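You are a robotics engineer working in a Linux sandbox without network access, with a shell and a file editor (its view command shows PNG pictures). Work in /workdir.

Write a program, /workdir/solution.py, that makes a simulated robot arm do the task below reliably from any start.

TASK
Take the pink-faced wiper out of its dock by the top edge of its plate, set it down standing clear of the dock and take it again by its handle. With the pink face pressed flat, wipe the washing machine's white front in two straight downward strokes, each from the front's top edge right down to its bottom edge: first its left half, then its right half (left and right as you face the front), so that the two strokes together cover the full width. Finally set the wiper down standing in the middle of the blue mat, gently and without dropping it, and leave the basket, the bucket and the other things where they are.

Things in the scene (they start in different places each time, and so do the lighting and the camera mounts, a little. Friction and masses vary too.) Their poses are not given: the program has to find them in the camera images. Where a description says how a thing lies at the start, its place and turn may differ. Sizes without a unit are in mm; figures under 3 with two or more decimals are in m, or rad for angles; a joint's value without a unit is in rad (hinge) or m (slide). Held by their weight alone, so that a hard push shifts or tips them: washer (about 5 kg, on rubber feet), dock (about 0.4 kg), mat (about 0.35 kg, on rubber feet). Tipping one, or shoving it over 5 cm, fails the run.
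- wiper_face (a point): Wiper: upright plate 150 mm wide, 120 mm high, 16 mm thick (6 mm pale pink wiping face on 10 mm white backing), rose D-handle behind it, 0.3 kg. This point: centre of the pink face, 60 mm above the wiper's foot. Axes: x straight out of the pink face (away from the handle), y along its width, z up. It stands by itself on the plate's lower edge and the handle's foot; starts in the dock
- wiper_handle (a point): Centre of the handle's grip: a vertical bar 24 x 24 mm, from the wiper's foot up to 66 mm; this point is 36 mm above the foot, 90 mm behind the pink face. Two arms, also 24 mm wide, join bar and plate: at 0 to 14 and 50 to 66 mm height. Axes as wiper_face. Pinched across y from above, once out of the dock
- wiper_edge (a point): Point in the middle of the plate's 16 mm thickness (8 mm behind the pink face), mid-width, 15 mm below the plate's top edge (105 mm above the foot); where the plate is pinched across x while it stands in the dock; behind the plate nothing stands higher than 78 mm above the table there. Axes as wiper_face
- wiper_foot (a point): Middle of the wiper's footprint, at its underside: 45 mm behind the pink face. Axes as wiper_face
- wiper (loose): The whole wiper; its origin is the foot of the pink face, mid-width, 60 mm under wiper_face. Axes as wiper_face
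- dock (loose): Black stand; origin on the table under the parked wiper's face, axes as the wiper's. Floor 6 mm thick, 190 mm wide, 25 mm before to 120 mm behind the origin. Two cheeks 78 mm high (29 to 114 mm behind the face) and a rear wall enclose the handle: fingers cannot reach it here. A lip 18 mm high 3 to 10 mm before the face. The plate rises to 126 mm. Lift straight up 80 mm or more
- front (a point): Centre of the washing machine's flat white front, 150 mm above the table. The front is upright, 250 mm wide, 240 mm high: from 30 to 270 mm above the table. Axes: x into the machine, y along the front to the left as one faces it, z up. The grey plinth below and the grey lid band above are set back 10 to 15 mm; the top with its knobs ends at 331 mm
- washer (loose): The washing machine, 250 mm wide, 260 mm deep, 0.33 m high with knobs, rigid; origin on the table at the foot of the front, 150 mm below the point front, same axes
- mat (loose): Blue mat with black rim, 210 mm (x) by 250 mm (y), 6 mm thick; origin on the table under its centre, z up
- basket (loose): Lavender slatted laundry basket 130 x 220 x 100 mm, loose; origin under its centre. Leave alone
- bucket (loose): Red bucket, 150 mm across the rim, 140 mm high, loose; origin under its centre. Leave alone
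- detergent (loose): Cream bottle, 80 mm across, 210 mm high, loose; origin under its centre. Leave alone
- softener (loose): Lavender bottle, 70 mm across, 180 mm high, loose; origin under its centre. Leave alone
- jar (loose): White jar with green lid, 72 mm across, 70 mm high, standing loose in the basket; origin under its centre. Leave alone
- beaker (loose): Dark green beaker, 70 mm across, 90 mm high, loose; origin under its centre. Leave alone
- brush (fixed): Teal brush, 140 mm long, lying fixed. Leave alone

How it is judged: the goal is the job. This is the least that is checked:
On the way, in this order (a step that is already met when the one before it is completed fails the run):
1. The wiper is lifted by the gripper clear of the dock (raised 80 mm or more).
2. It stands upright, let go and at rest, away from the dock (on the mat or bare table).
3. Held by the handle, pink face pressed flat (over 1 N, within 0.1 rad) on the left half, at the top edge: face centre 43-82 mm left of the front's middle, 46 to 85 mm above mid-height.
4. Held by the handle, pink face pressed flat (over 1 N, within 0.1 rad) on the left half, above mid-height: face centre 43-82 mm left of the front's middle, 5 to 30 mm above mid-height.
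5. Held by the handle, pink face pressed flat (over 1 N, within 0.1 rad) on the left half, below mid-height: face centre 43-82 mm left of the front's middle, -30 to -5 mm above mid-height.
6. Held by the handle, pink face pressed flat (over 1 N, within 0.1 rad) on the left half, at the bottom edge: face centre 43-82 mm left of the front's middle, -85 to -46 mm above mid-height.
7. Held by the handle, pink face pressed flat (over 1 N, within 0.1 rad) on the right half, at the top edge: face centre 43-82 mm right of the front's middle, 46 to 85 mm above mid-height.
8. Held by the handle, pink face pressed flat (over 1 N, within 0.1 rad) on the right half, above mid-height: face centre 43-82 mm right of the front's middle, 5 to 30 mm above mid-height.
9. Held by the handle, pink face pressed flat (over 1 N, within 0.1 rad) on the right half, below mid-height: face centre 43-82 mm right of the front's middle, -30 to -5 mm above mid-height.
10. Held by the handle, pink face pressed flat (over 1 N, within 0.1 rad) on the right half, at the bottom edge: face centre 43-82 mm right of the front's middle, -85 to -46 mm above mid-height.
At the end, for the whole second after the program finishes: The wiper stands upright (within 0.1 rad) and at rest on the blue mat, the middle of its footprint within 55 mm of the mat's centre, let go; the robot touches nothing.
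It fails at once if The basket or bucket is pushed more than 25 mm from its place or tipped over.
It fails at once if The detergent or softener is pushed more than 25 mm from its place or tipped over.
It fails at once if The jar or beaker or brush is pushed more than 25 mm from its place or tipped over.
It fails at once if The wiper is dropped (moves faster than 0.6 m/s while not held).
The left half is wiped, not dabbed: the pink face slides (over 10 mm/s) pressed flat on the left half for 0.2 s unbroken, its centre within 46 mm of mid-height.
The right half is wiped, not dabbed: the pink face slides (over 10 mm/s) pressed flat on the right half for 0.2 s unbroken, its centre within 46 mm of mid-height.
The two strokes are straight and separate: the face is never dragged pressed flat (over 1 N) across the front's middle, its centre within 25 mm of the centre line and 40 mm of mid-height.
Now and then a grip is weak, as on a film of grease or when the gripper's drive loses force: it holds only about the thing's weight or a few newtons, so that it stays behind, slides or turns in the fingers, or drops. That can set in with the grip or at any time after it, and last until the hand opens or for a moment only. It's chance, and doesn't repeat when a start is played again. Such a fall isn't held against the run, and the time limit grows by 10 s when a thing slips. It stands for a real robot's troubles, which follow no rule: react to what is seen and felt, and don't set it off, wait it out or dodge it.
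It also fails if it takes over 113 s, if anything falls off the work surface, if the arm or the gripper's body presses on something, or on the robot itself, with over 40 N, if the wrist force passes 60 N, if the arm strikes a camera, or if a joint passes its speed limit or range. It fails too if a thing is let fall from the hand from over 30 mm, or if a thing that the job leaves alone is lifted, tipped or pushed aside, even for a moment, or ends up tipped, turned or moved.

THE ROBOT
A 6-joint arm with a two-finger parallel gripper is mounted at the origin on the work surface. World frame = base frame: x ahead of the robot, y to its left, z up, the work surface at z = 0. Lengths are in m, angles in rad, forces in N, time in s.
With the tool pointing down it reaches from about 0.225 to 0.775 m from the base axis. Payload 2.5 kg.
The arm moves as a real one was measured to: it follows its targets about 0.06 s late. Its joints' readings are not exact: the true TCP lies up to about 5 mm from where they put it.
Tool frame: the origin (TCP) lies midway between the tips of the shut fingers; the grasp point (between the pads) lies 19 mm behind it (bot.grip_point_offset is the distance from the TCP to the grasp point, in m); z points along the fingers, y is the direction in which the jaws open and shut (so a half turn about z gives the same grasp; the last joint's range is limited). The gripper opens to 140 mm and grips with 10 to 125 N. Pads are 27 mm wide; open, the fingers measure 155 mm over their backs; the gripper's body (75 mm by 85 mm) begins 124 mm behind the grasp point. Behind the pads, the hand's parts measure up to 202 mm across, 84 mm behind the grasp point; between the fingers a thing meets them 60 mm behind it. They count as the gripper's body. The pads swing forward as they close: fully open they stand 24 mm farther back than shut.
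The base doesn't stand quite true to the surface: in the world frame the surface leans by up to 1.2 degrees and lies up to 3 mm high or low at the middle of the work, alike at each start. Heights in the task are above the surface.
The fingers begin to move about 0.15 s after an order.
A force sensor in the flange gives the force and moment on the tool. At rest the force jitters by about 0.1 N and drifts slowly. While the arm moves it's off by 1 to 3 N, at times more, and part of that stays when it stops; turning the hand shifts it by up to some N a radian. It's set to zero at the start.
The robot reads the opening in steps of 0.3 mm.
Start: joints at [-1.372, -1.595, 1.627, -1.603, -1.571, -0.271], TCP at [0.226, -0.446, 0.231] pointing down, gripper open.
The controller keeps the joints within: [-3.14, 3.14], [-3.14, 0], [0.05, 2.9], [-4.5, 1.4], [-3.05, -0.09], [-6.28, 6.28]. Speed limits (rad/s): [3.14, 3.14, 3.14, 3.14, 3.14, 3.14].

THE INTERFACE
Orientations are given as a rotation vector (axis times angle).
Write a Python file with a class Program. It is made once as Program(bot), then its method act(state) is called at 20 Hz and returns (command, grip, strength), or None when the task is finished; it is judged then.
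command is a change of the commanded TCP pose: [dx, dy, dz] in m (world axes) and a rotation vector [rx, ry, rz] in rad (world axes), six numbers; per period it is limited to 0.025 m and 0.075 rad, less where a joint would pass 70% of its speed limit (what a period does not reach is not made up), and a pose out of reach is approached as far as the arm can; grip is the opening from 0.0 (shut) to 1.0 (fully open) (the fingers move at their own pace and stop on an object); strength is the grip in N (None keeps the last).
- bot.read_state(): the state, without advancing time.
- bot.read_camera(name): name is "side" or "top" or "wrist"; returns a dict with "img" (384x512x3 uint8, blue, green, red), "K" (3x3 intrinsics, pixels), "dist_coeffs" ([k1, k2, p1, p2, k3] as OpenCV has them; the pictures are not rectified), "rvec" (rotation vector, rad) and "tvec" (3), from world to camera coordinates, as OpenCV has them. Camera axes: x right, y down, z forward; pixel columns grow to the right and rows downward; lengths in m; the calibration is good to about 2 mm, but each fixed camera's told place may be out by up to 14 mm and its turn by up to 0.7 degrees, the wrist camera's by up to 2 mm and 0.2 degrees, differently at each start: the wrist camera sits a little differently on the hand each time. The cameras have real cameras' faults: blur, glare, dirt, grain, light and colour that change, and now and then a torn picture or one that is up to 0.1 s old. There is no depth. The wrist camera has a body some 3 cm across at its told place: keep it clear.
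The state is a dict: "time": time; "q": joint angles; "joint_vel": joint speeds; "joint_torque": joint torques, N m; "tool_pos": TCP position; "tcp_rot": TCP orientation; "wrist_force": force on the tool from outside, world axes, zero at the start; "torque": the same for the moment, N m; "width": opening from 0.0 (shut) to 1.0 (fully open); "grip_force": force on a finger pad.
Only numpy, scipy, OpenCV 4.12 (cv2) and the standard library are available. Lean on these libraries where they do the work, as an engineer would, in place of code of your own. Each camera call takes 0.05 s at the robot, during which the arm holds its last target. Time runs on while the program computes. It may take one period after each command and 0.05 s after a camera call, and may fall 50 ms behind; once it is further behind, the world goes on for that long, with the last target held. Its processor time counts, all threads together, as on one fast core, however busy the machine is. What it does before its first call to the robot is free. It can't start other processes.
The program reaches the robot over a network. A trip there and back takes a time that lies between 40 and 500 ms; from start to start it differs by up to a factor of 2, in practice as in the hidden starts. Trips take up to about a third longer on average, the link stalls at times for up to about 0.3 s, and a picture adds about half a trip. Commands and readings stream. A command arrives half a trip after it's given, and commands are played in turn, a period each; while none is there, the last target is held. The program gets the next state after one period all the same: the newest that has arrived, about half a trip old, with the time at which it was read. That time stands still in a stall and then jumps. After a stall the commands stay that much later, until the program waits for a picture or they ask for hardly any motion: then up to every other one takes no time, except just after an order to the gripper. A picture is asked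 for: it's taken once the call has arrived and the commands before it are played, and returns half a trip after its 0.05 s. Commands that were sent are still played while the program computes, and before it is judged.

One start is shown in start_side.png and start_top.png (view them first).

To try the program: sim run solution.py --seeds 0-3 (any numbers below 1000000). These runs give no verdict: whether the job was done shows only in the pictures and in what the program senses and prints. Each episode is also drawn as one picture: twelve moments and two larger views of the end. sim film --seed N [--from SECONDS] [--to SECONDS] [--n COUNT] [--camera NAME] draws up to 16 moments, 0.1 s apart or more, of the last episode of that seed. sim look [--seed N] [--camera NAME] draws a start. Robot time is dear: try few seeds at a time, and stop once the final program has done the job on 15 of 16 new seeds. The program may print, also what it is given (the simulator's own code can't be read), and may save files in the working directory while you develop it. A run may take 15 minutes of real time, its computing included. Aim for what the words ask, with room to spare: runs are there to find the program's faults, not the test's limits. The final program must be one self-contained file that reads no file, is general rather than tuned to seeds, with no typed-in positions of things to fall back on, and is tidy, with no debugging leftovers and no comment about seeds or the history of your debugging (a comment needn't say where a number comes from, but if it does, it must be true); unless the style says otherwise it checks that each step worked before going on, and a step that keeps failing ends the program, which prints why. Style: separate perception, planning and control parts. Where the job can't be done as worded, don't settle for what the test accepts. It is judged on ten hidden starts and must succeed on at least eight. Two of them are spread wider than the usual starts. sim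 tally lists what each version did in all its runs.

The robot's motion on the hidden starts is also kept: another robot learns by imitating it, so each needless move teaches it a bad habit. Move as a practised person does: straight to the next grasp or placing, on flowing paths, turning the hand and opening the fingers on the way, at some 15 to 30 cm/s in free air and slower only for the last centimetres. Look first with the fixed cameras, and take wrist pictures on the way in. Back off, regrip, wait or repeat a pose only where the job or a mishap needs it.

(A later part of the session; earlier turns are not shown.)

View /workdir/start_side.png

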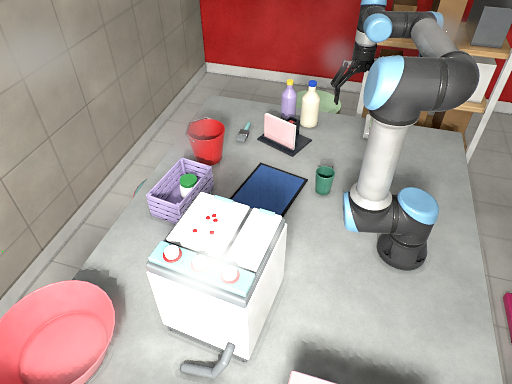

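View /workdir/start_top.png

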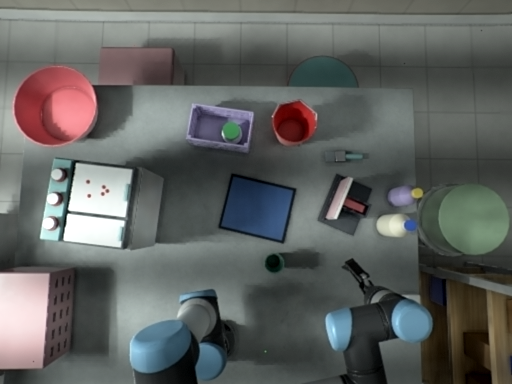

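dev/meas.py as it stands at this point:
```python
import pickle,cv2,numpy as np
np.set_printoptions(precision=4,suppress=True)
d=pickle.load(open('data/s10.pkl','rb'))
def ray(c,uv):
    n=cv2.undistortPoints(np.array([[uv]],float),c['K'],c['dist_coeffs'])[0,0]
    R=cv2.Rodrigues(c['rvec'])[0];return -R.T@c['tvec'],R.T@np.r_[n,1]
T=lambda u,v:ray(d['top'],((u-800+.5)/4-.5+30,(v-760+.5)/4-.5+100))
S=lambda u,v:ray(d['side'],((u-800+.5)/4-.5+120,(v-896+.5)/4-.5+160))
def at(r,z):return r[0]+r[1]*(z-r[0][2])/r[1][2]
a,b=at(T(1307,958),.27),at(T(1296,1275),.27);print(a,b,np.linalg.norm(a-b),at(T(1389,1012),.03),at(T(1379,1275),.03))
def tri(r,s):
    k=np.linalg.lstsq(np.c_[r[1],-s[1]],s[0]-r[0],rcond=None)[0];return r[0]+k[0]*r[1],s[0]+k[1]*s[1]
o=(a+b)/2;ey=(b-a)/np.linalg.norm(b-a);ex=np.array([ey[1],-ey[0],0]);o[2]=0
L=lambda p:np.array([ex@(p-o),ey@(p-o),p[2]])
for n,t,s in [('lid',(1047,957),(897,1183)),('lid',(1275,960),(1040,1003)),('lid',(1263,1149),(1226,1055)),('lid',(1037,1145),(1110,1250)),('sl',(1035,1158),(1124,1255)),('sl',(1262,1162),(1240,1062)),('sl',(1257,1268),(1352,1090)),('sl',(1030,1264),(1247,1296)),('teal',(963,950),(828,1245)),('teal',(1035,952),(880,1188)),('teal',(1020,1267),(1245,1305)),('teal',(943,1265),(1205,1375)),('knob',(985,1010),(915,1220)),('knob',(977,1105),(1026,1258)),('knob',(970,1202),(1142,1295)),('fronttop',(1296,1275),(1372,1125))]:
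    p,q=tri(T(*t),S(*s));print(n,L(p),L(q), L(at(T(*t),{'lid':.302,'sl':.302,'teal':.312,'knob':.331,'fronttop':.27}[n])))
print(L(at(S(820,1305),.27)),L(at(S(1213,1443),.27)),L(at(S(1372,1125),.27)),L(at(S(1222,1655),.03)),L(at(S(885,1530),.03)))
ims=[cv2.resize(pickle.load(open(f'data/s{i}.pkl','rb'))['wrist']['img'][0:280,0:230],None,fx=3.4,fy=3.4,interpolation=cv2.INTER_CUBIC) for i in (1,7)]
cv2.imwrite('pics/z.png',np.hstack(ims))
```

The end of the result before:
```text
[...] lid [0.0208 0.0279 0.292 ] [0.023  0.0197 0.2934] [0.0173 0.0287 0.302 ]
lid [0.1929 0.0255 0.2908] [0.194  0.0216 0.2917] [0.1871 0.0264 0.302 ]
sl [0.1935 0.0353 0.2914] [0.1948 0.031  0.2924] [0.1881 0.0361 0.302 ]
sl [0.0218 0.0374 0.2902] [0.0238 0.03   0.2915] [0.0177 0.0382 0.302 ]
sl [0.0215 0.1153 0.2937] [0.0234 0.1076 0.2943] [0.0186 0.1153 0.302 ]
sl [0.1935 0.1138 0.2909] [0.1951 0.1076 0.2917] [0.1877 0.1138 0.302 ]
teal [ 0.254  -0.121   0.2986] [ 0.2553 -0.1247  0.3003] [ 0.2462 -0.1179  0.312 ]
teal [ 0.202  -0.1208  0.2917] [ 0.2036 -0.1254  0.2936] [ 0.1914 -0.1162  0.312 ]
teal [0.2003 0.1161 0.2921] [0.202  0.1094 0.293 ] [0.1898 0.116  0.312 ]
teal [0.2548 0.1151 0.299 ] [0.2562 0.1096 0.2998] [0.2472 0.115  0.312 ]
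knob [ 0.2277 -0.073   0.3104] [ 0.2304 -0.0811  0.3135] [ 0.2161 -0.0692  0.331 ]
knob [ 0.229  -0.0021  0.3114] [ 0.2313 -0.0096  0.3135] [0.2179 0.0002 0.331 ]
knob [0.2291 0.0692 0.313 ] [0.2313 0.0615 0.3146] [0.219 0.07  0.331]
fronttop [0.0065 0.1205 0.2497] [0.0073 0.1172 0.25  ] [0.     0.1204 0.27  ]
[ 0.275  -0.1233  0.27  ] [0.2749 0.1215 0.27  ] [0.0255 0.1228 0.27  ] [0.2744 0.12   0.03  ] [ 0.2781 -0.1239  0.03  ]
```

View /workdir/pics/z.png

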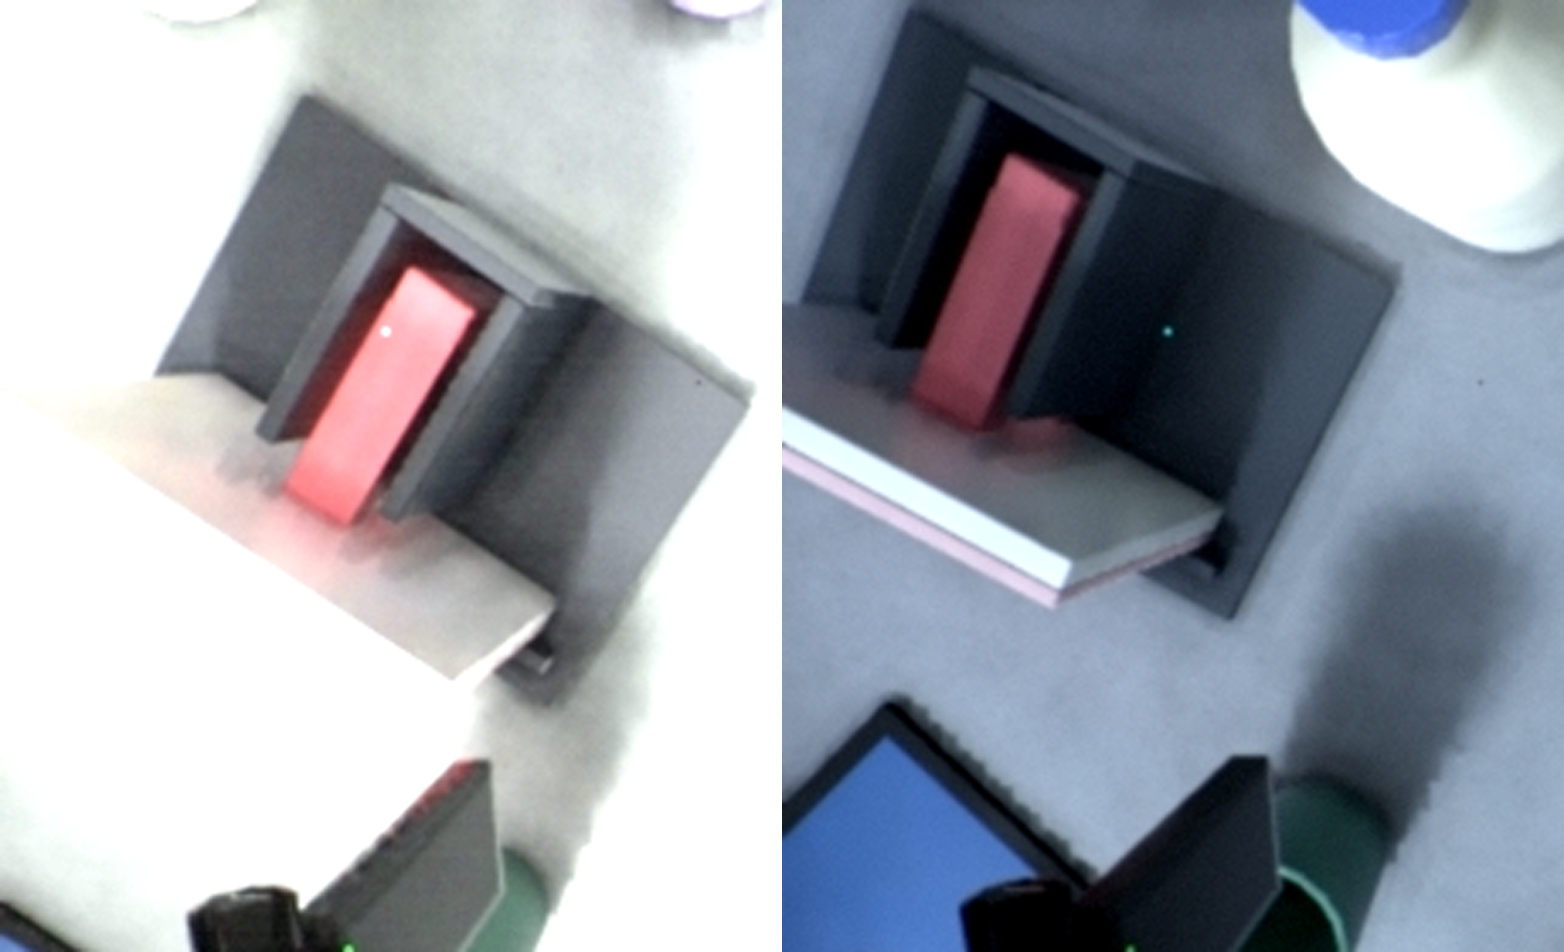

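```bash
cd /workdir; cat > dev/perc.py <<'E'
from collections import namedtuple

import cv2
import numpy as np
from scipy.optimize import least_squares
from scipy.spatial.transform import Rotation

cv2.setNumThreads(1)
MM = 1e-3


# ------------------------------------------------------------------ geometry

def frame(pos=(0, 0, 0), rotvec=(0, 0, 0)):
    """Homogeneous transform from a position and a rotation vector."""
    T = np.eye(4)
    T[:3, :3] = cv2.Rodrigues(np.asarray(rotvec, float))[0]
    T[:3, 3] = pos
    return T


def planar(x, y, yaw):
    return frame((x, y, 0), (0, 0, yaw))


def apply(T, points):
    return np.asarray(points) @ T[:3, :3].T + T[:3, 3]


inv = np.linalg.inv


# ---------------------------------------------------------------- perception

def opponent(bgr):
    """Log brightness, redness and blueness: shading changes only the first."""
    mix = np.float32([[1 / 3, 1 / 3, 1 / 3], [0, -1.5, 1.5], [1.5, -0.75, -0.75]])
    return np.log(np.float32(bgr) + 25) @ mix.T


TABLE, BLACK, GREY, WHITE = (130, 130, 130), (45, 42, 42), (120, 120, 120), (240, 240, 240)
PINK, ROSE, BLUE, TEAL = (205, 200, 245), (95, 85, 210), (150, 80, 45), (200, 205, 150)


class Model:
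    """A thing made of coloured boxes, each (x0, x1, y0, y1, z0, z1 in mm, colour)."""

    def __init__(self, boxes, spacing):
        spans = np.array([b[:6] for b in boxes], float) * MM
        self.lo, self.hi = spans[:, 0::2], spans[:, 1::2]
        self.colours = np.array([b[6] for b in boxes] + [TABLE], float)
        points, along = [], []
        for lo, hi in zip(self.lo, self.hi):
            for axis in range(3):
                count = int(round((hi - lo)[axis] / spacing))
                u, v = (axis + 1) % 3, (axis + 2) % 3
                for a in (lo[u], hi[u]):
                    for b in (lo[v], hi[v]):
                        for k in range(count):
                            p = np.empty(3)
                            p[[axis, u, v]] = lo[axis] + (hi - lo)[axis] * (k + 0.5) / count, a, b
                            points.append(p)
                            along.append(np.eye(3)[axis])
        self.points, self.along = np.array(points), np.array(along)
        self.centre = (self.lo.min(0) + self.hi.max(0)) / 2
        self.radius = np.linalg.norm(self.hi.max(0) - self.centre)

    def cast(self, eye, targets, shrink=0.0):
        """First hit of the rays from eye to targets: (share of the way, box or -1, axis of the face)."""
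        step = np.float32(1 / (targets - eye + 1e-12)).T[:, None, :]
        a = np.float32(self.lo + shrink - eye).T[:, :, None] * step
        b = np.float32(self.hi - shrink - eye).T[:, :, None] * step
        near = np.minimum(a, b)
        enter = near.max(0)
        enter[(enter > np.maximum(a, b).min(0)) | (enter < 0)] = np.inf
        box, rays = enter.argmin(0), np.arange(len(targets))
        share = enter[box, rays]
        return share, np.where(np.isfinite(share), box, -1), near[:, box, rays].argmax(0)

    def shade(self, eye, targets, up):
        """Expected look along rays, in opponent colours; upright faces get less light."""
        _, box, axis = self.cast(eye, targets)
        light = np.where(box < 0, 1.0, 0.65 + 0.35 * np.abs(up)[axis])
        return opponent(self.colours[box] * light[:, None])


def wiper_boxes(z=0):
    return [(-6, 0, -75, 75, z, z + 120, PINK), (-16, -6, -75, 75, z, z + 120, WHITE),
            (-102, -16, -12, 12, z + 50, z + 66, ROSE), (-102, -16, -12, 12, z, z + 14, ROSE),
            (-102, -78, -12, 12, z + 14, z + 50, ROSE)]


DOCK_BOXES = [(-120, 25, -95, 95, 0, 6, BLACK), (3, 10, -80, 80, 6, 18, BLACK),
              (-114, -29, 18, 26, 6, 78, BLACK), (-114, -29, -26, -18, 6, 78, BLACK),
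              (-120, -114, -26, 26, 6, 78, BLACK)]
WIPER = Model(wiper_boxes(), 0.008)
DOCK = Model(DOCK_BOXES, 0.012)
DOCKED = Model(wiper_boxes(6) + DOCK_BOXES, 0.010)
MAT = Model([(-97, 97, -117, 117, 5, 6.1, BLUE), (-105, 105, -125, 125, 0, 6, BLACK)], 0.015)
def washer(p):
    return Model([(0, 260, -125, 125, 30, 270, WHITE), (12, 250, -118, 118, 0, 30, GREY),
                (p['b0'], p['b1'], -p['bw'], p['bw'], 270, p['bz'], GREY),
                (p['l0'], p['l1'], -p['lw'], p['g0'], p['bz'], p['lz'], WHITE), (p['l0'], p['l1'], p['g1'], p['lw'], p['bz'], p['lz'], WHITE),
                (p['t0'], p['t1'], -p['tw'], p['tw'], p['bz'], p['tz'], TEAL)], 0.018)
WP=dict(b0=10,b1=258,bw=123,bz=296,l0=18,l1=194,lw=117,g0=28,g1=37,lz=302,t0=200,t1=255,tw=120,tz=312)
WASHER = washer(WP)


class View:
    """One rectified picture with the camera's told pose."""

    def __init__(self, name, shot):
        self.name, self.K = name, shot["K"]
        self.bgr = cv2.undistort(shot["img"], self.K, shot["dist_coeffs"])
        self.look = opponent(cv2.GaussianBlur(np.float32(self.bgr), (0, 0), 0.7))
        self.pose = inv(frame(shot["tvec"], shot["rvec"]))
        self.mask = np.zeros(self.bgr.shape[:2], np.uint8)
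        self.mask[4:-4, 4:-4] = 1

    def pixels(self, in_camera):
        return in_camera[:, :2] / np.maximum(in_camera[:, 2:], 0.01) * self.K.diagonal()[:2] + self.K[:2, 2]

    def project(self, points):
        return self.pixels(apply(inv(self.pose), points))

    def sample(self, image, pixels, border=cv2.BORDER_REPLICATE):
        return cv2.remap(image, np.float32(pixels), None, cv2.INTER_LINEAR, borderMode=border)


Edges = namedtuple("Edges", "points pixels normals weights")


def expected_edges(view, model, pose):
    """The model's edge points that should show in the view, with the contrast across each."""
    eye = apply(inv(pose), view.pose[:3, 3])
    to_camera = inv(view.pose) @ pose
    pixels = view.pixels(apply(to_camera, model.points))
    keep = view.sample(view.mask, pixels[None], cv2.BORDER_CONSTANT)[0] > 0
    keep &= model.cast(eye, model.points, 0.2 * MM)[0] > 1
    points, pixels = model.points[keep], pixels[keep]
    rays = points - eye
    side = np.cross(rays, model.along[keep])
    side *= np.linalg.norm(rays, axis=1, keepdims=True) / np.linalg.norm(side, axis=1, keepdims=True) / view.K[0, 0]
    contrast = model.shade(eye, points + 1.2 * side, pose[2, :3]) - model.shade(eye, points - 1.2 * side, pose[2, :3])
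    tangents = view.pixels(apply(to_camera, points + MM * model.along[keep])) - pixels
    normals = tangents[:, ::-1] * (1, -1) / (np.linalg.norm(tangents, axis=1, keepdims=True) + 1e-9)
    normals *= np.sign(np.sum(normals * (view.pixels(apply(to_camera, points + side)) - pixels), 1))[:, None]
    size = np.linalg.norm(contrast, axis=1)
    keep = size > 0.25
    return points[keep], pixels[keep], normals[keep], contrast[keep] / size[keep, None]


def find_edges(view, model, pose, reach):
    """Search up to reach pixels across each expected edge for the step in colour that it should make."""
    points, pixels, normals, contrast = expected_edges(view, model, pose)
    if len(points) == 0:
        return Edges(points, pixels, normals, np.zeros(0))
    offsets = np.arange(-reach - 2, reach + 3)
    lines = pixels[:, None] + offsets[None, :, None] * normals[:, None]
    tangents = normals[:, None, ::-1] * (1, -1)
    profile = sum(view.sample(view.look, lines + k * tangents) for k in (-1.5, 0, 1.5)) / 3
    step = np.einsum("nkc,nc->nk", profile[:, 2:] - profile[:, :-2], contrast)
    peak = (step[:, 1:-1] >= step[:, :-2]) & (step[:, 1:-1] >= step[:, 2:])
    merit = np.sqrt(np.maximum(step[:, 1:-1], 0)) * peak * np.exp(-0.5 * (offsets[2:-2] / reach) ** 2)
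    best, rows = merit.argmax(1) + 1, np.arange(len(points))
    before, top, after = (step[rows, best + k] for k in (-1, 0, 1))
    shift = offsets[best + 1] + np.clip(0.5 * (before - after) / np.minimum(before - 2 * top + after, -1e-6), -0.5, 0.5)
    weights = np.clip((top - 0.03) / 0.12, 0, 1) * (merit.max(1) > 0)
    return Edges(points, pixels + shift[:, None] * normals, normals, weights)


def edge_errors(view, edges, to_camera):
    """Distance in pixels between each edge point found and where the model puts it."""
    return np.sum((view.pixels(apply(to_camera, edges.points)) - edges.pixels) * edges.normals, 1)


def fit(views, model, pose, motion, spread, reaches):
    """Fit a pose to the edges in the views. motion maps the free parameters to a change of the pose."""
    params = np.zeros(len(spread))
    cameras = [inv(v.pose) for v in views]
    for reach in reaches:
        found = [find_edges(v, model, motion(pose, params), reach) for v in views]

        def residuals(p):
            T = motion(pose, p)
            return np.concatenate([e.weights * edge_errors(v, e, C @ T) for v, e, C in zip(views, found, cameras)]
                                  + [p / spread])
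        params = least_squares(residuals, params, loss="cauchy", f_scale=max(0.7, reach / 4), x_scale=spread,
                               max_nfev=5, ftol=1e-3).x
    pose = motion(pose, params)
    return pose, np.mean([support(v, model, pose) for v in views])


def support(view, model, pose):
    """Share of the expected edges that the picture shows where the pose puts them."""
    edges = find_edges(view, model, pose, 2)
    errors = edge_errors(view, edges, inv(view.pose) @ pose)
    return np.sum(edges.weights * np.exp(-0.5 * (errors / 1.2) ** 2)) / max(len(errors), 25)


def slide(pose, p):
    """Move a thing over the surface."""
    return frame(pose[:3, 3]) @ planar(*p) @ frame(-pose[:3, 3]) @ pose


SLIDE = np.array([0.03, 0.03, 0.3])
WORK_AREA = ((0.1, 0.95), (-0.7, 0.8))


def detail(look):
    return look - cv2.GaussianBlur(look, (0, 0), 5)


def search(view, model, rest, height, yaws, area, cell, count, lowest=-1):
    """Likely poses of a model: template matching on the picture as mapped onto a level plane."""
    half = int(model.radius / cell * 0.85)
    xs, ys = (np.arange(a - half * cell, b + half * cell, cell) for a, b in area)
    plane = np.dstack(np.meshgrid(xs, ys, indexing="ij") + (np.full((len(xs), len(ys)), height),))
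    image = detail(view.sample(view.look, view.project(plane.reshape(-1, 3)).reshape(len(xs), len(ys), 2)))
    span = np.arange(-half, half + 1) * cell
    patch = np.dstack(np.meshgrid(span, span, indexing="ij") + (np.full((len(span),) * 2, height),)).reshape(-1, 3)
    eye = view.pose[:3, 3] - (np.mean(area[0]), np.mean(area[1]), 0)
    rest = frame(-apply(rest, model.centre) * (1, 1, 0)) @ rest
    scores = []
    for yaw in yaws:
        back = inv(planar(0, 0, yaw) @ rest)
        template = model.shade(apply(back, eye), apply(back, patch), rest[2, :3]).reshape(len(span), len(span), 3)
        template = detail(cv2.GaussianBlur(template, (0, 0), 0.8))
        scores.append(cv2.matchTemplate(image, template, cv2.TM_CCOEFF_NORMED))
    scores, poses = np.array(scores), []
    for _ in range(count):
        k, i, j = np.unravel_index(scores.argmax(), scores.shape)
        poses.append((planar(xs[i + half], ys[j + half], yaws[k]) @ rest, scores[k, i, j]))
        scores[max(k - 1, 0):k + 2, max(i - 4, 0):i + 5, max(j - 4, 0):j + 5] = -1
    return poses
E
cat > dev/viz.py <<'E'
import cv2,numpy as np
def draw(P,view,items,scale=2,crop=None):
    im=cv2.resize(view.bgr,None,fx=scale,fy=scale,interpolation=cv2.INTER_CUBIC)
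    allp=[]
    for m,T in items:
        p=P.expected_edges(view,m,T)[1];allp.append(p)
        for u in p: cv2.circle(im,tuple(np.int32(np.round(((u+.5)*scale-.5)*8))),8,(0,255,0),-1,shift=3)
    if crop:
        c=np.vstack(allp).mean(0)*scale if len(np.vstack(allp)) else (256*scale,192*scale)
        im=cv2.getRectSubPix(im,(crop,crop),(float(round(c[0])),float(round(c[1]))))
    return im
def grid(ims,n):
    while len(ims)%n: ims.append(ims[0]*0)
    return np.vstack([np.hstack(ims[i:i+n]) for i in range(0,len(ims),n)])
def xyt(T): return np.array([T[0,3]*1e3,T[1,3]*1e3,np.degrees(np.arctan2(T[1,0],T[0,0]))]).round(1)
E
cat > dev/t1.py <<'E'
import os;os.environ['OPENBLAS_NUM_THREADS']='1'
import sys,pickle,time;sys.path.insert(0,'dev')
import perc as P,numpy as np,cv2
from viz import *
np.set_printoptions(precision=3,suppress=True)
ims=[];out={}
WT=P.Model([(*np.c_[l,h].ravel()*1e3,tuple(c)) for l,h,c in zip(P.WASHER.lo,P.WASHER.hi,P.WASHER.colours)][2:],.018)
for s in range(14):
    d=pickle.load(open(f'data/s{s}.pkl','rb'));v=P.View('top',d['top']);items=[]
    for n,m,ms,h,yaws,cell in [('mat',P.MAT,P.MAT,.006,np.radians(np.arange(0,180,12)),.008),('dock',P.DOCKED,P.DOCKED,.06,np.radians(np.arange(0,360,15)),.008),('washer',P.WASHER,WT,.302,np.radians(np.arange(30,151,8)),.007)]:
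        t=time.process_time();c=P.search(v,ms,np.eye(4),h,yaws,P.WORK_AREA,cell,3);t1=time.process_time()
        f=[P.fit([v],m,T,P.slide,P.SLIDE,(6,3,2)) for T,_ in c];t2=time.process_time()
        b=max(f,key=lambda a:a[1]);items.append((m,b[0]));out[s,n]=b[0]
        print(s,n,xyt(b[0]),np.array([a[1] for a in c]),np.array([a[1] for a in f]),'%.2f %.2f'%(t1-t,t2-t1))
    ims.append(draw(P,v,items,1.5)[100:430,:620])
pickle.dump(out,open('data/coarse.pk','wb'))
cv2.imwrite('pics/z.png',grid(ims,3))
E
python3 dev/t1.py
```

View /workdir/pics/z.png

```text
0 mat [573.3 -96.3 161.9] [0.63  0.398 0.338] [0.943 0.139 0.497] 0.18 0.11
0 dock [ 412.2 -274.3   64.1] [0.673 0.469 0.422] [0.798 0.373 0.797] 0.29 0.17
0 washer [611.3 241.6 110.2] [0.464 0.373 0.331] [0.537 0.402 0.167] 0.36 0.13
1 mat [532.3 -27.  -12.9] [0.566 0.338 0.323] [0.815 0.815 0.153] 0.18 0.11
1 dock [ 414.8 -374.7   81.8] [0.624 0.491 0.46 ] [0.781 0.363 0.154] 0.26 0.16
1 washer [433.5 159.4  83.1] [0.433 0.404 0.335] [0.539 0.362 0.075] 0.31 0.13
2 mat [442.4 -39.  167.1] [0.747 0.462 0.394] [0.921 0.921 0.386] 0.17 0.10
2 dock [ 614.6 -263.4   43. ] [0.571 0.456 0.428] [0.685 0.387 0.399] 0.28 0.15
2 washer [406.8 267.2  85.7] [0.546 0.386 0.331] [0.627 0.377 0.258] 0.32 0.12
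3 mat [570.5 -65.4  32.2] [0.662 0.327 0.326] [0.919 0.384 0.462] 0.17 0.10
3 dock [ 432.5 -285.3   50.7] [0.661 0.475 0.45 ] [0.753 0.113 0.388] 0.28 0.16
3 washer [520.6 149.1  99.9] [0.474 0.399 0.33 ] [0.479 0.4   0.19 ] 0.33 0.12
4 mat [ 601.1 -121.   152.5] [0.708 0.364 0.362] [0.957 0.164 0.09 ] 0.17 0.10
4 dock [ 391.4 -261.3   49.8] [0.55  0.445 0.405] [0.752 0.402 0.122] 0.25 0.16
4 washer [620.8 139.3  84.3] [0.605 0.438 0.336] [0.496 0.405 0.497] 0.28 0.13
5 mat [486.8  51.8  21.9] [0.769 0.388 0.37 ] [0.926 0.526 0.427] 0.15 0.09
5 dock [ 562.3 -397.9   42.4] [0.568 0.496 0.48 ] [0.646 0.111 0.371] 0.27 0.17
5 washer [486.1 271.6  90.6] [0.509 0.342 0.324] [0.544 0.373 0.513] 0.29 0.12
6 mat [598.  -80.9  24.7] [0.732 0.383 0.362] [0.98  0.154 0.508] 0.15 0.10
6 dock [ 553.3 -362.6   59.2] [0.577 0.456 0.441] [0.664 0.052 0.351] 0.25 0.15
6 washer [573.9  99.4  94.3] [0.504 0.439 0.309] [0.557 0.457 0.072] 0.29 0.11
7 mat [ 435.6 -104.8  159. ] [0.745 0.376 0.332] [0.969 0.405 0.455] 0.15 0.09
7 dock [ 468.3 -383.3   87.8] [0.681 0.528 0.461] [0.773 0.323 0.102] 0.24 0.15
7 washer [572.3 140.8  89.9] [0.523 0.432 0.329] [0.571 0.429 0.572] 0.28 0.13
8 mat [516.7 -60.8   4.2] [0.705 0.404 0.381] [0.983 0.983 0.535] 0.14 0.09
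8 dock [ 537.2 -327.3   61.3] [0.646 0.48  0.466] [0.681 0.358 0.172] 0.25 0.15
8 washer [452.1 145.2 105.4] [0.514 0.421 0.324] [0.543 0.411 0.128] 0.28 0.11
9 mat [502.2 -23.3  13.8] [0.763 0.384 0.384] [0.981 0.563 0.473] 0.15 0.09
9 dock [ 591.2 -287.9   92.1] [0.659 0.494 0.493] [0.683 0.329 0.204] 0.24 0.15
9 washer [595.8 143.3 105.2] [0.426 0.378 0.29 ] [0.57  0.383 0.   ] 0.28 0.10
10 mat [ 602.2 -160.2   15.9] [0.711 0.38  0.356] [0.974 0.519 0.446] 0.14 0.08
10 dock [ 517.8 -387.9   88.1] [0.656 0.547 0.465] [0.773 0.282 0.181] 0.24 0.16
10 washer [511.3 179.7  87.3] [0.503 0.419 0.341] [0.587 0.393 0.04 ] 0.28 0.10
11 mat [563.5 -87.   23.7] [0.721 0.43  0.408] [0.815 0.401 0.464] 0.14 0.08
11 dock [ 517.8 -440.3   47.7] [0.605 0.469 0.456] [0.676 0.328 0.098] 0.24 0.15
11 washer [114.  421.3  89.9] [0.397 0.329 0.326] [0.306 0.    0.026] 0.28 0.09
12 mat [481.6  -3.6  18.3] [0.694 0.359 0.355] [0.98  0.56  0.467] 0.17 0.10
12 dock [ 428.4 -256.6   46.6] [0.701 0.573 0.471] [0.706 0.359 0.181] 0.28 0.18
12 washer [514.4 226.6  88.2] [0.577 0.358 0.332] [0.592 0.099 0.294] 0.33 0.13
13 mat [ 537.1 -147.9  172.7] [0.674 0.593 0.412] [0.965 0.965 0.049] 0.17 0.10
13 dock [ 465.1 -377.7   40. ] [0.643 0.453 0.442] [0.734 0.217 0.35 ] 0.28 0.15
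13 washer [546.2 118.5  90.9] [0.537 0.344 0.333] [0.556 0.359 0.525] 0.31 0.17
```

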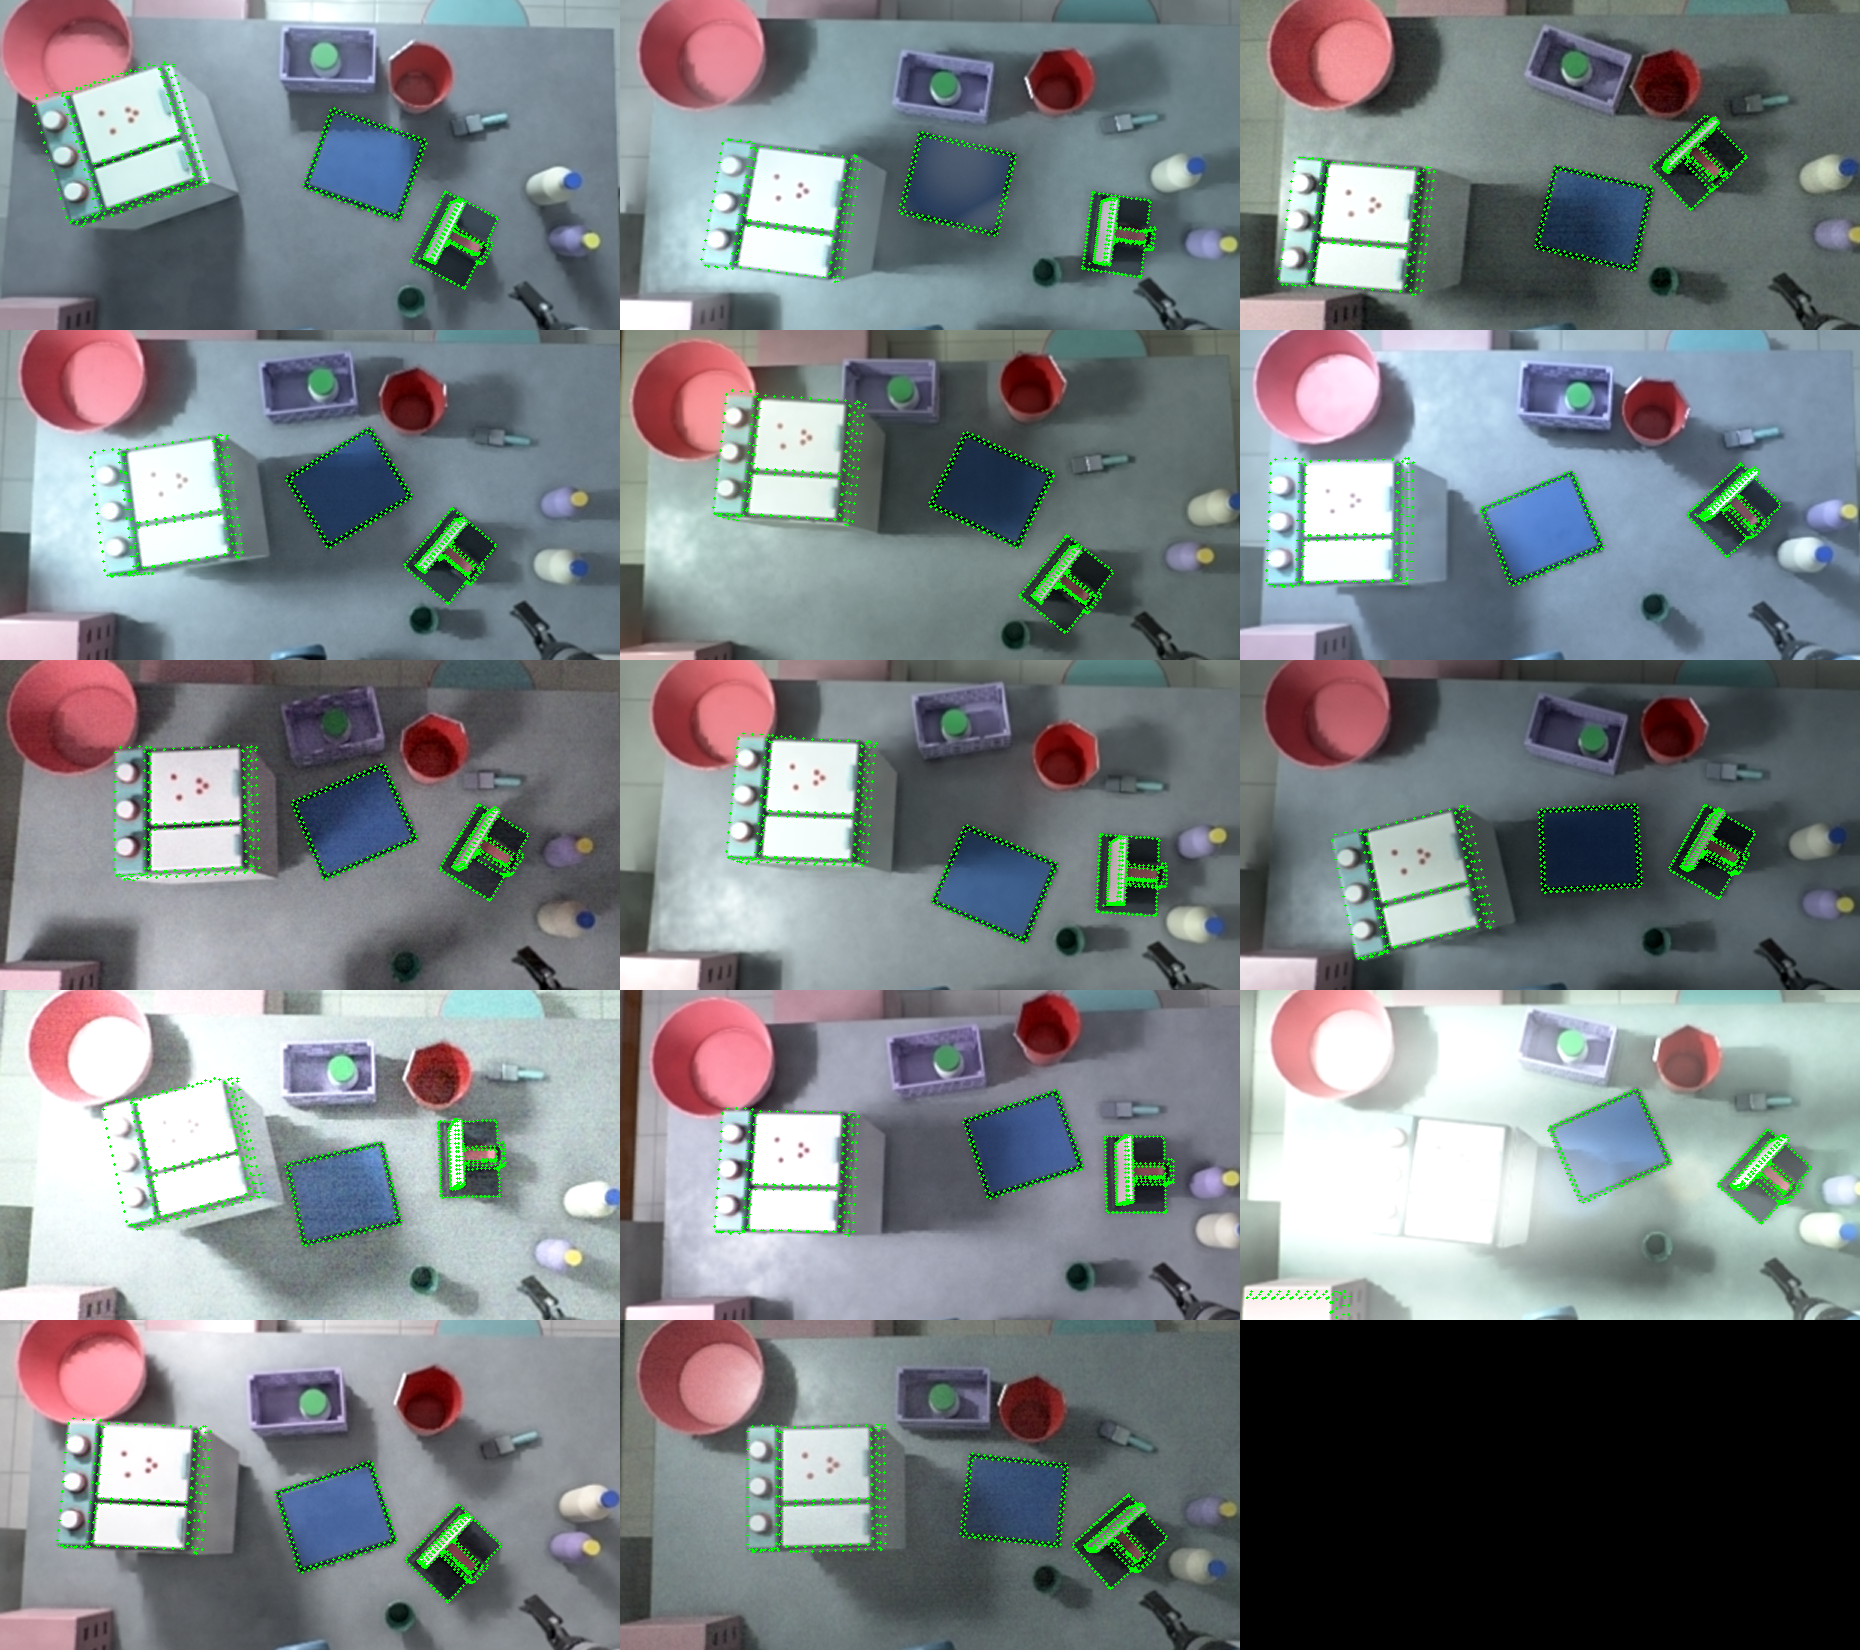

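```bash
cd /workdir; cat > dev/explore_tail.py <<'E'

import pickle,os
def down(heading,tilt=0):
    return frame(rotvec=(0,0,heading))@frame(rotvec=(0,-tilt,0))@frame(rotvec=(np.pi,0,0))
TIP=frame((0,0,.0188))
EDGE=frame((-.008,0,.105))@down(-np.pi/2)@TIP
HANDLE=frame((-.09,0,.036))@down(0,np.radians(17))@TIP
def up(T,d): return frame((0,0,d))@T
def yaw(T): return np.arctan2(T[1,0],T[0,0])
class Program:
    def __init__(s,bot):
        s.bot=bot;s.st=bot.read_state();s.cmd=frame(s.st['tool_pos'],s.st['tcp_rot']);s.g=1.;s.f=60;s.log=[];s.shots=[];s.tag=''
        s.gen=s.run()
    def act(s,st):
        s.st=st
        c=next(s.gen,None)
        s.log.append((s.tag,st,s.cmd.copy(),s.g))
        if c is None:
            f='data/e%d.pkl'%os.getpid();pickle.dump((s.log,s.shots),open(f,'wb'));print('FILE',f)
        return c
    def step(s,T):
        d=np.r_[T[:3,3]-s.cmd[:3,3],Rotation.from_matrix(T[:3,:3]@s.cmd[:3,:3].T).as_rotvec()];s.cmd=T
        return d,s.g,s.f
    def hold(s,n):
        for _ in range(n): yield s.step(s.cmd)
    def go(s,T,v=.2):
        A=s.cmd;d=T[:3,3]-A[:3,3];r=Rotation.from_matrix(T[:3,:3]@A[:3,:3].T).as_rotvec()
        n=int(max(np.linalg.norm(d)/v,np.linalg.norm(r)/.85,.4)*20)+1
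        for k in range(1,n+1):
            u=.5-.5*np.cos(np.pi*k/n);B=frame(rotvec=r*u)@A;B[:3,3]=A[:3,3]+d*u
            yield s.step(B)
    def shot(s,n):
        c=s.bot.read_camera(n);s.shots.append((s.tag,n,c,s.bot.read_state(),s.cmd.copy()));return View(n,c)
    def touch(s,d,v,F,L):
        yield from s.hold(8);f0=s.st['wrist_force'].copy()
        for _ in range(int(L/v*20)):
            if -(s.st['wrist_force']-f0)@d>F:break
            yield s.step(frame(d*v/20)@s.cmd)
        yield from s.hold(10)
    def run(s):
        v=s.shot('top');s.shot('side')
        WT=Model([(*np.c_[l,h].ravel()*1e3,tuple(c)) for l,h,c in zip(WASHER.lo,WASHER.hi,WASHER.colours)][2:],.018)
        o={}
        for n,m,ms,h,yaws,cell in [('mat',MAT,MAT,.006,np.radians(np.arange(0,180,12)),.008),('dock',DOCKED,DOCKED,.06,np.radians(np.arange(0,360,15)),.008),('washer',WASHER,WT,.302,np.radians(np.arange(30,151,8)),.007)]:
            o[n]=fit([v],m,search(v,ms,np.eye(4),h,yaws,WORK_AREA,cell,1)[0][0],slide,SLIDE,(6,3,2))[0]
        s.g=.4;s.tag='hover'
        yield from s.go(up(o['dock']@EDGE,.15));yield from s.hold(2);w=s.shot('wrist')
        mv=lambda T,p:up(slide(T,p[:3]),p[3]);sp=np.r_[SLIDE,.005]
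        D,q=fit([w],DOCKED,o['dock'],mv,sp,(24,12,6,3,2));print('dock',o['dock'][:3,3],D[:3,3],yaw(D)-yaw(o['dock']),q)
        off=(D[:3,3]-o['dock'][:3,3])*(1,1,0)
        W=up(D,.006)
        yield from s.go(up(W@EDGE,.07));yield from s.hold(2);w=s.shot('wrist')
        s.tag='down';yield from s.go(W@EDGE,.12);s.g=0;s.tag='close';yield from s.hold(24);s.shot('wrist')
        s.tag='lift';yield from s.go(up(s.cmd,.12));yield from s.hold(2);s.shot('wrist')
        c=o['mat'][:3,3]+off;M=planar(c[0],c[1],yaw(o['washer']))@frame((.045,0,W[2,3]))
        s.tag='carry';yield from s.go(up(M@EDGE,.12));yield from s.go(up(M@EDGE,.04));yield from s.hold(2);s.shot('wrist')
        yield from s.go(up(M@EDGE,.015));s.tag='touch';yield from s.touch(np.array([0,0,-1.]),.008,4,.035)
        M=s.cmd@inv(EDGE);print('set',M[:3,3],W[2,3]);s.g=.43;s.tag='open';yield from s.hold(16)
        s.tag='regrip';yield from s.go(up(s.cmd,.06));yield from s.hold(2);s.shot('wrist')
        yield from s.go(M@HANDLE@frame((0,0,-.12)));yield from s.hold(2);w=s.shot('wrist')
        M2,q=fit([w],WIPER,M,mv,sp,(12,6,3,2));print('wiper',M2[:3,3],yaw(M2)-yaw(M),q)
        yield from s.go(M@HANDLE,.12);s.g=0;s.f=100;s.tag='close2';yield from s.hold(24);s.shot('wrist')
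        s.tag='lift2';F=frame(off)@o['washer']
        yield from s.go(up(s.cmd,.13));yield from s.hold(2);s.shot('wrist')
        yield from s.go(F@frame((-.04,.06,.16))@HANDLE);yield from s.hold(2);s.shot('wrist');s.shot('top');s.shot('side')
        yield from s.go(F@frame((-.02,.06,.16))@HANDLE)
        s.tag='press';yield from s.touch(F[:3,0],.008,4,.045);s.shot('wrist');print('contact',(inv(F)@s.cmd@inv(HANDLE))[:3,3])
        s.tag='wipe';yield from s.hold(6);f0=0
        for k in range(70):
            fn=-(s.st['wrist_force']@F[:3,0])
            if fn>22:break
            yield s.step(frame(np.array([0,0,-.0015])+F[:3,0]*np.clip((6-fn)*1e-5,-3e-4,1e-4))@s.cmd)
        yield from s.hold(8);s.shot('wrist')
        s.tag='off';yield from s.go(frame(-.03*F[:3,0])@s.cmd);yield from s.hold(8);s.shot('wrist')
E
cat dev/perc.py dev/explore_tail.py > dev/explore.py; time sim run dev/explore.py --seeds 8 | tee dev/out.txt; awk '/^seed/{s=$2; sub(":","",s)} /FILE/{print "mv",$2,"data/e" s ".pkl"}' dev/out.txt | sh; ls pics
```

```text
seed 8: ran (38.43 s, 0.24 s of it while the program computed)
  peaks (forces smoothed over 0.04 s; joint_speed as a share of its limit): {'wrist_N': 6.63, 'joint_speed': 0.5}
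  printed:
    dock [ 0.5371848  -0.32727196  0.        ] [ 0.53643719 -0.32219933  0.0062681 ] -0.004324127906323305 0.4882431016532627
    set [ 0.50403674 -0.01230504 -0.0075319 ] 0.012268104925991442
    wiper [ 0.50641647 -0.00532753 -0.00752954] 0.052384188094083184 0.027886754298510775
    contact [0.0248 0.06   0.16  ]
    FILE data/e3420.pkl
seed 8 drawn, picture: /workdir/pics/film_15_8.png
1 run
film_15_8.png
look_1.png
look_2.png
look_3.png
look_4.png
m_side.png
m_top.png
m_wrist.png
z.png
z2.png

real	2m18.621s
user	0m0.082s
sys	0m0.029s
```

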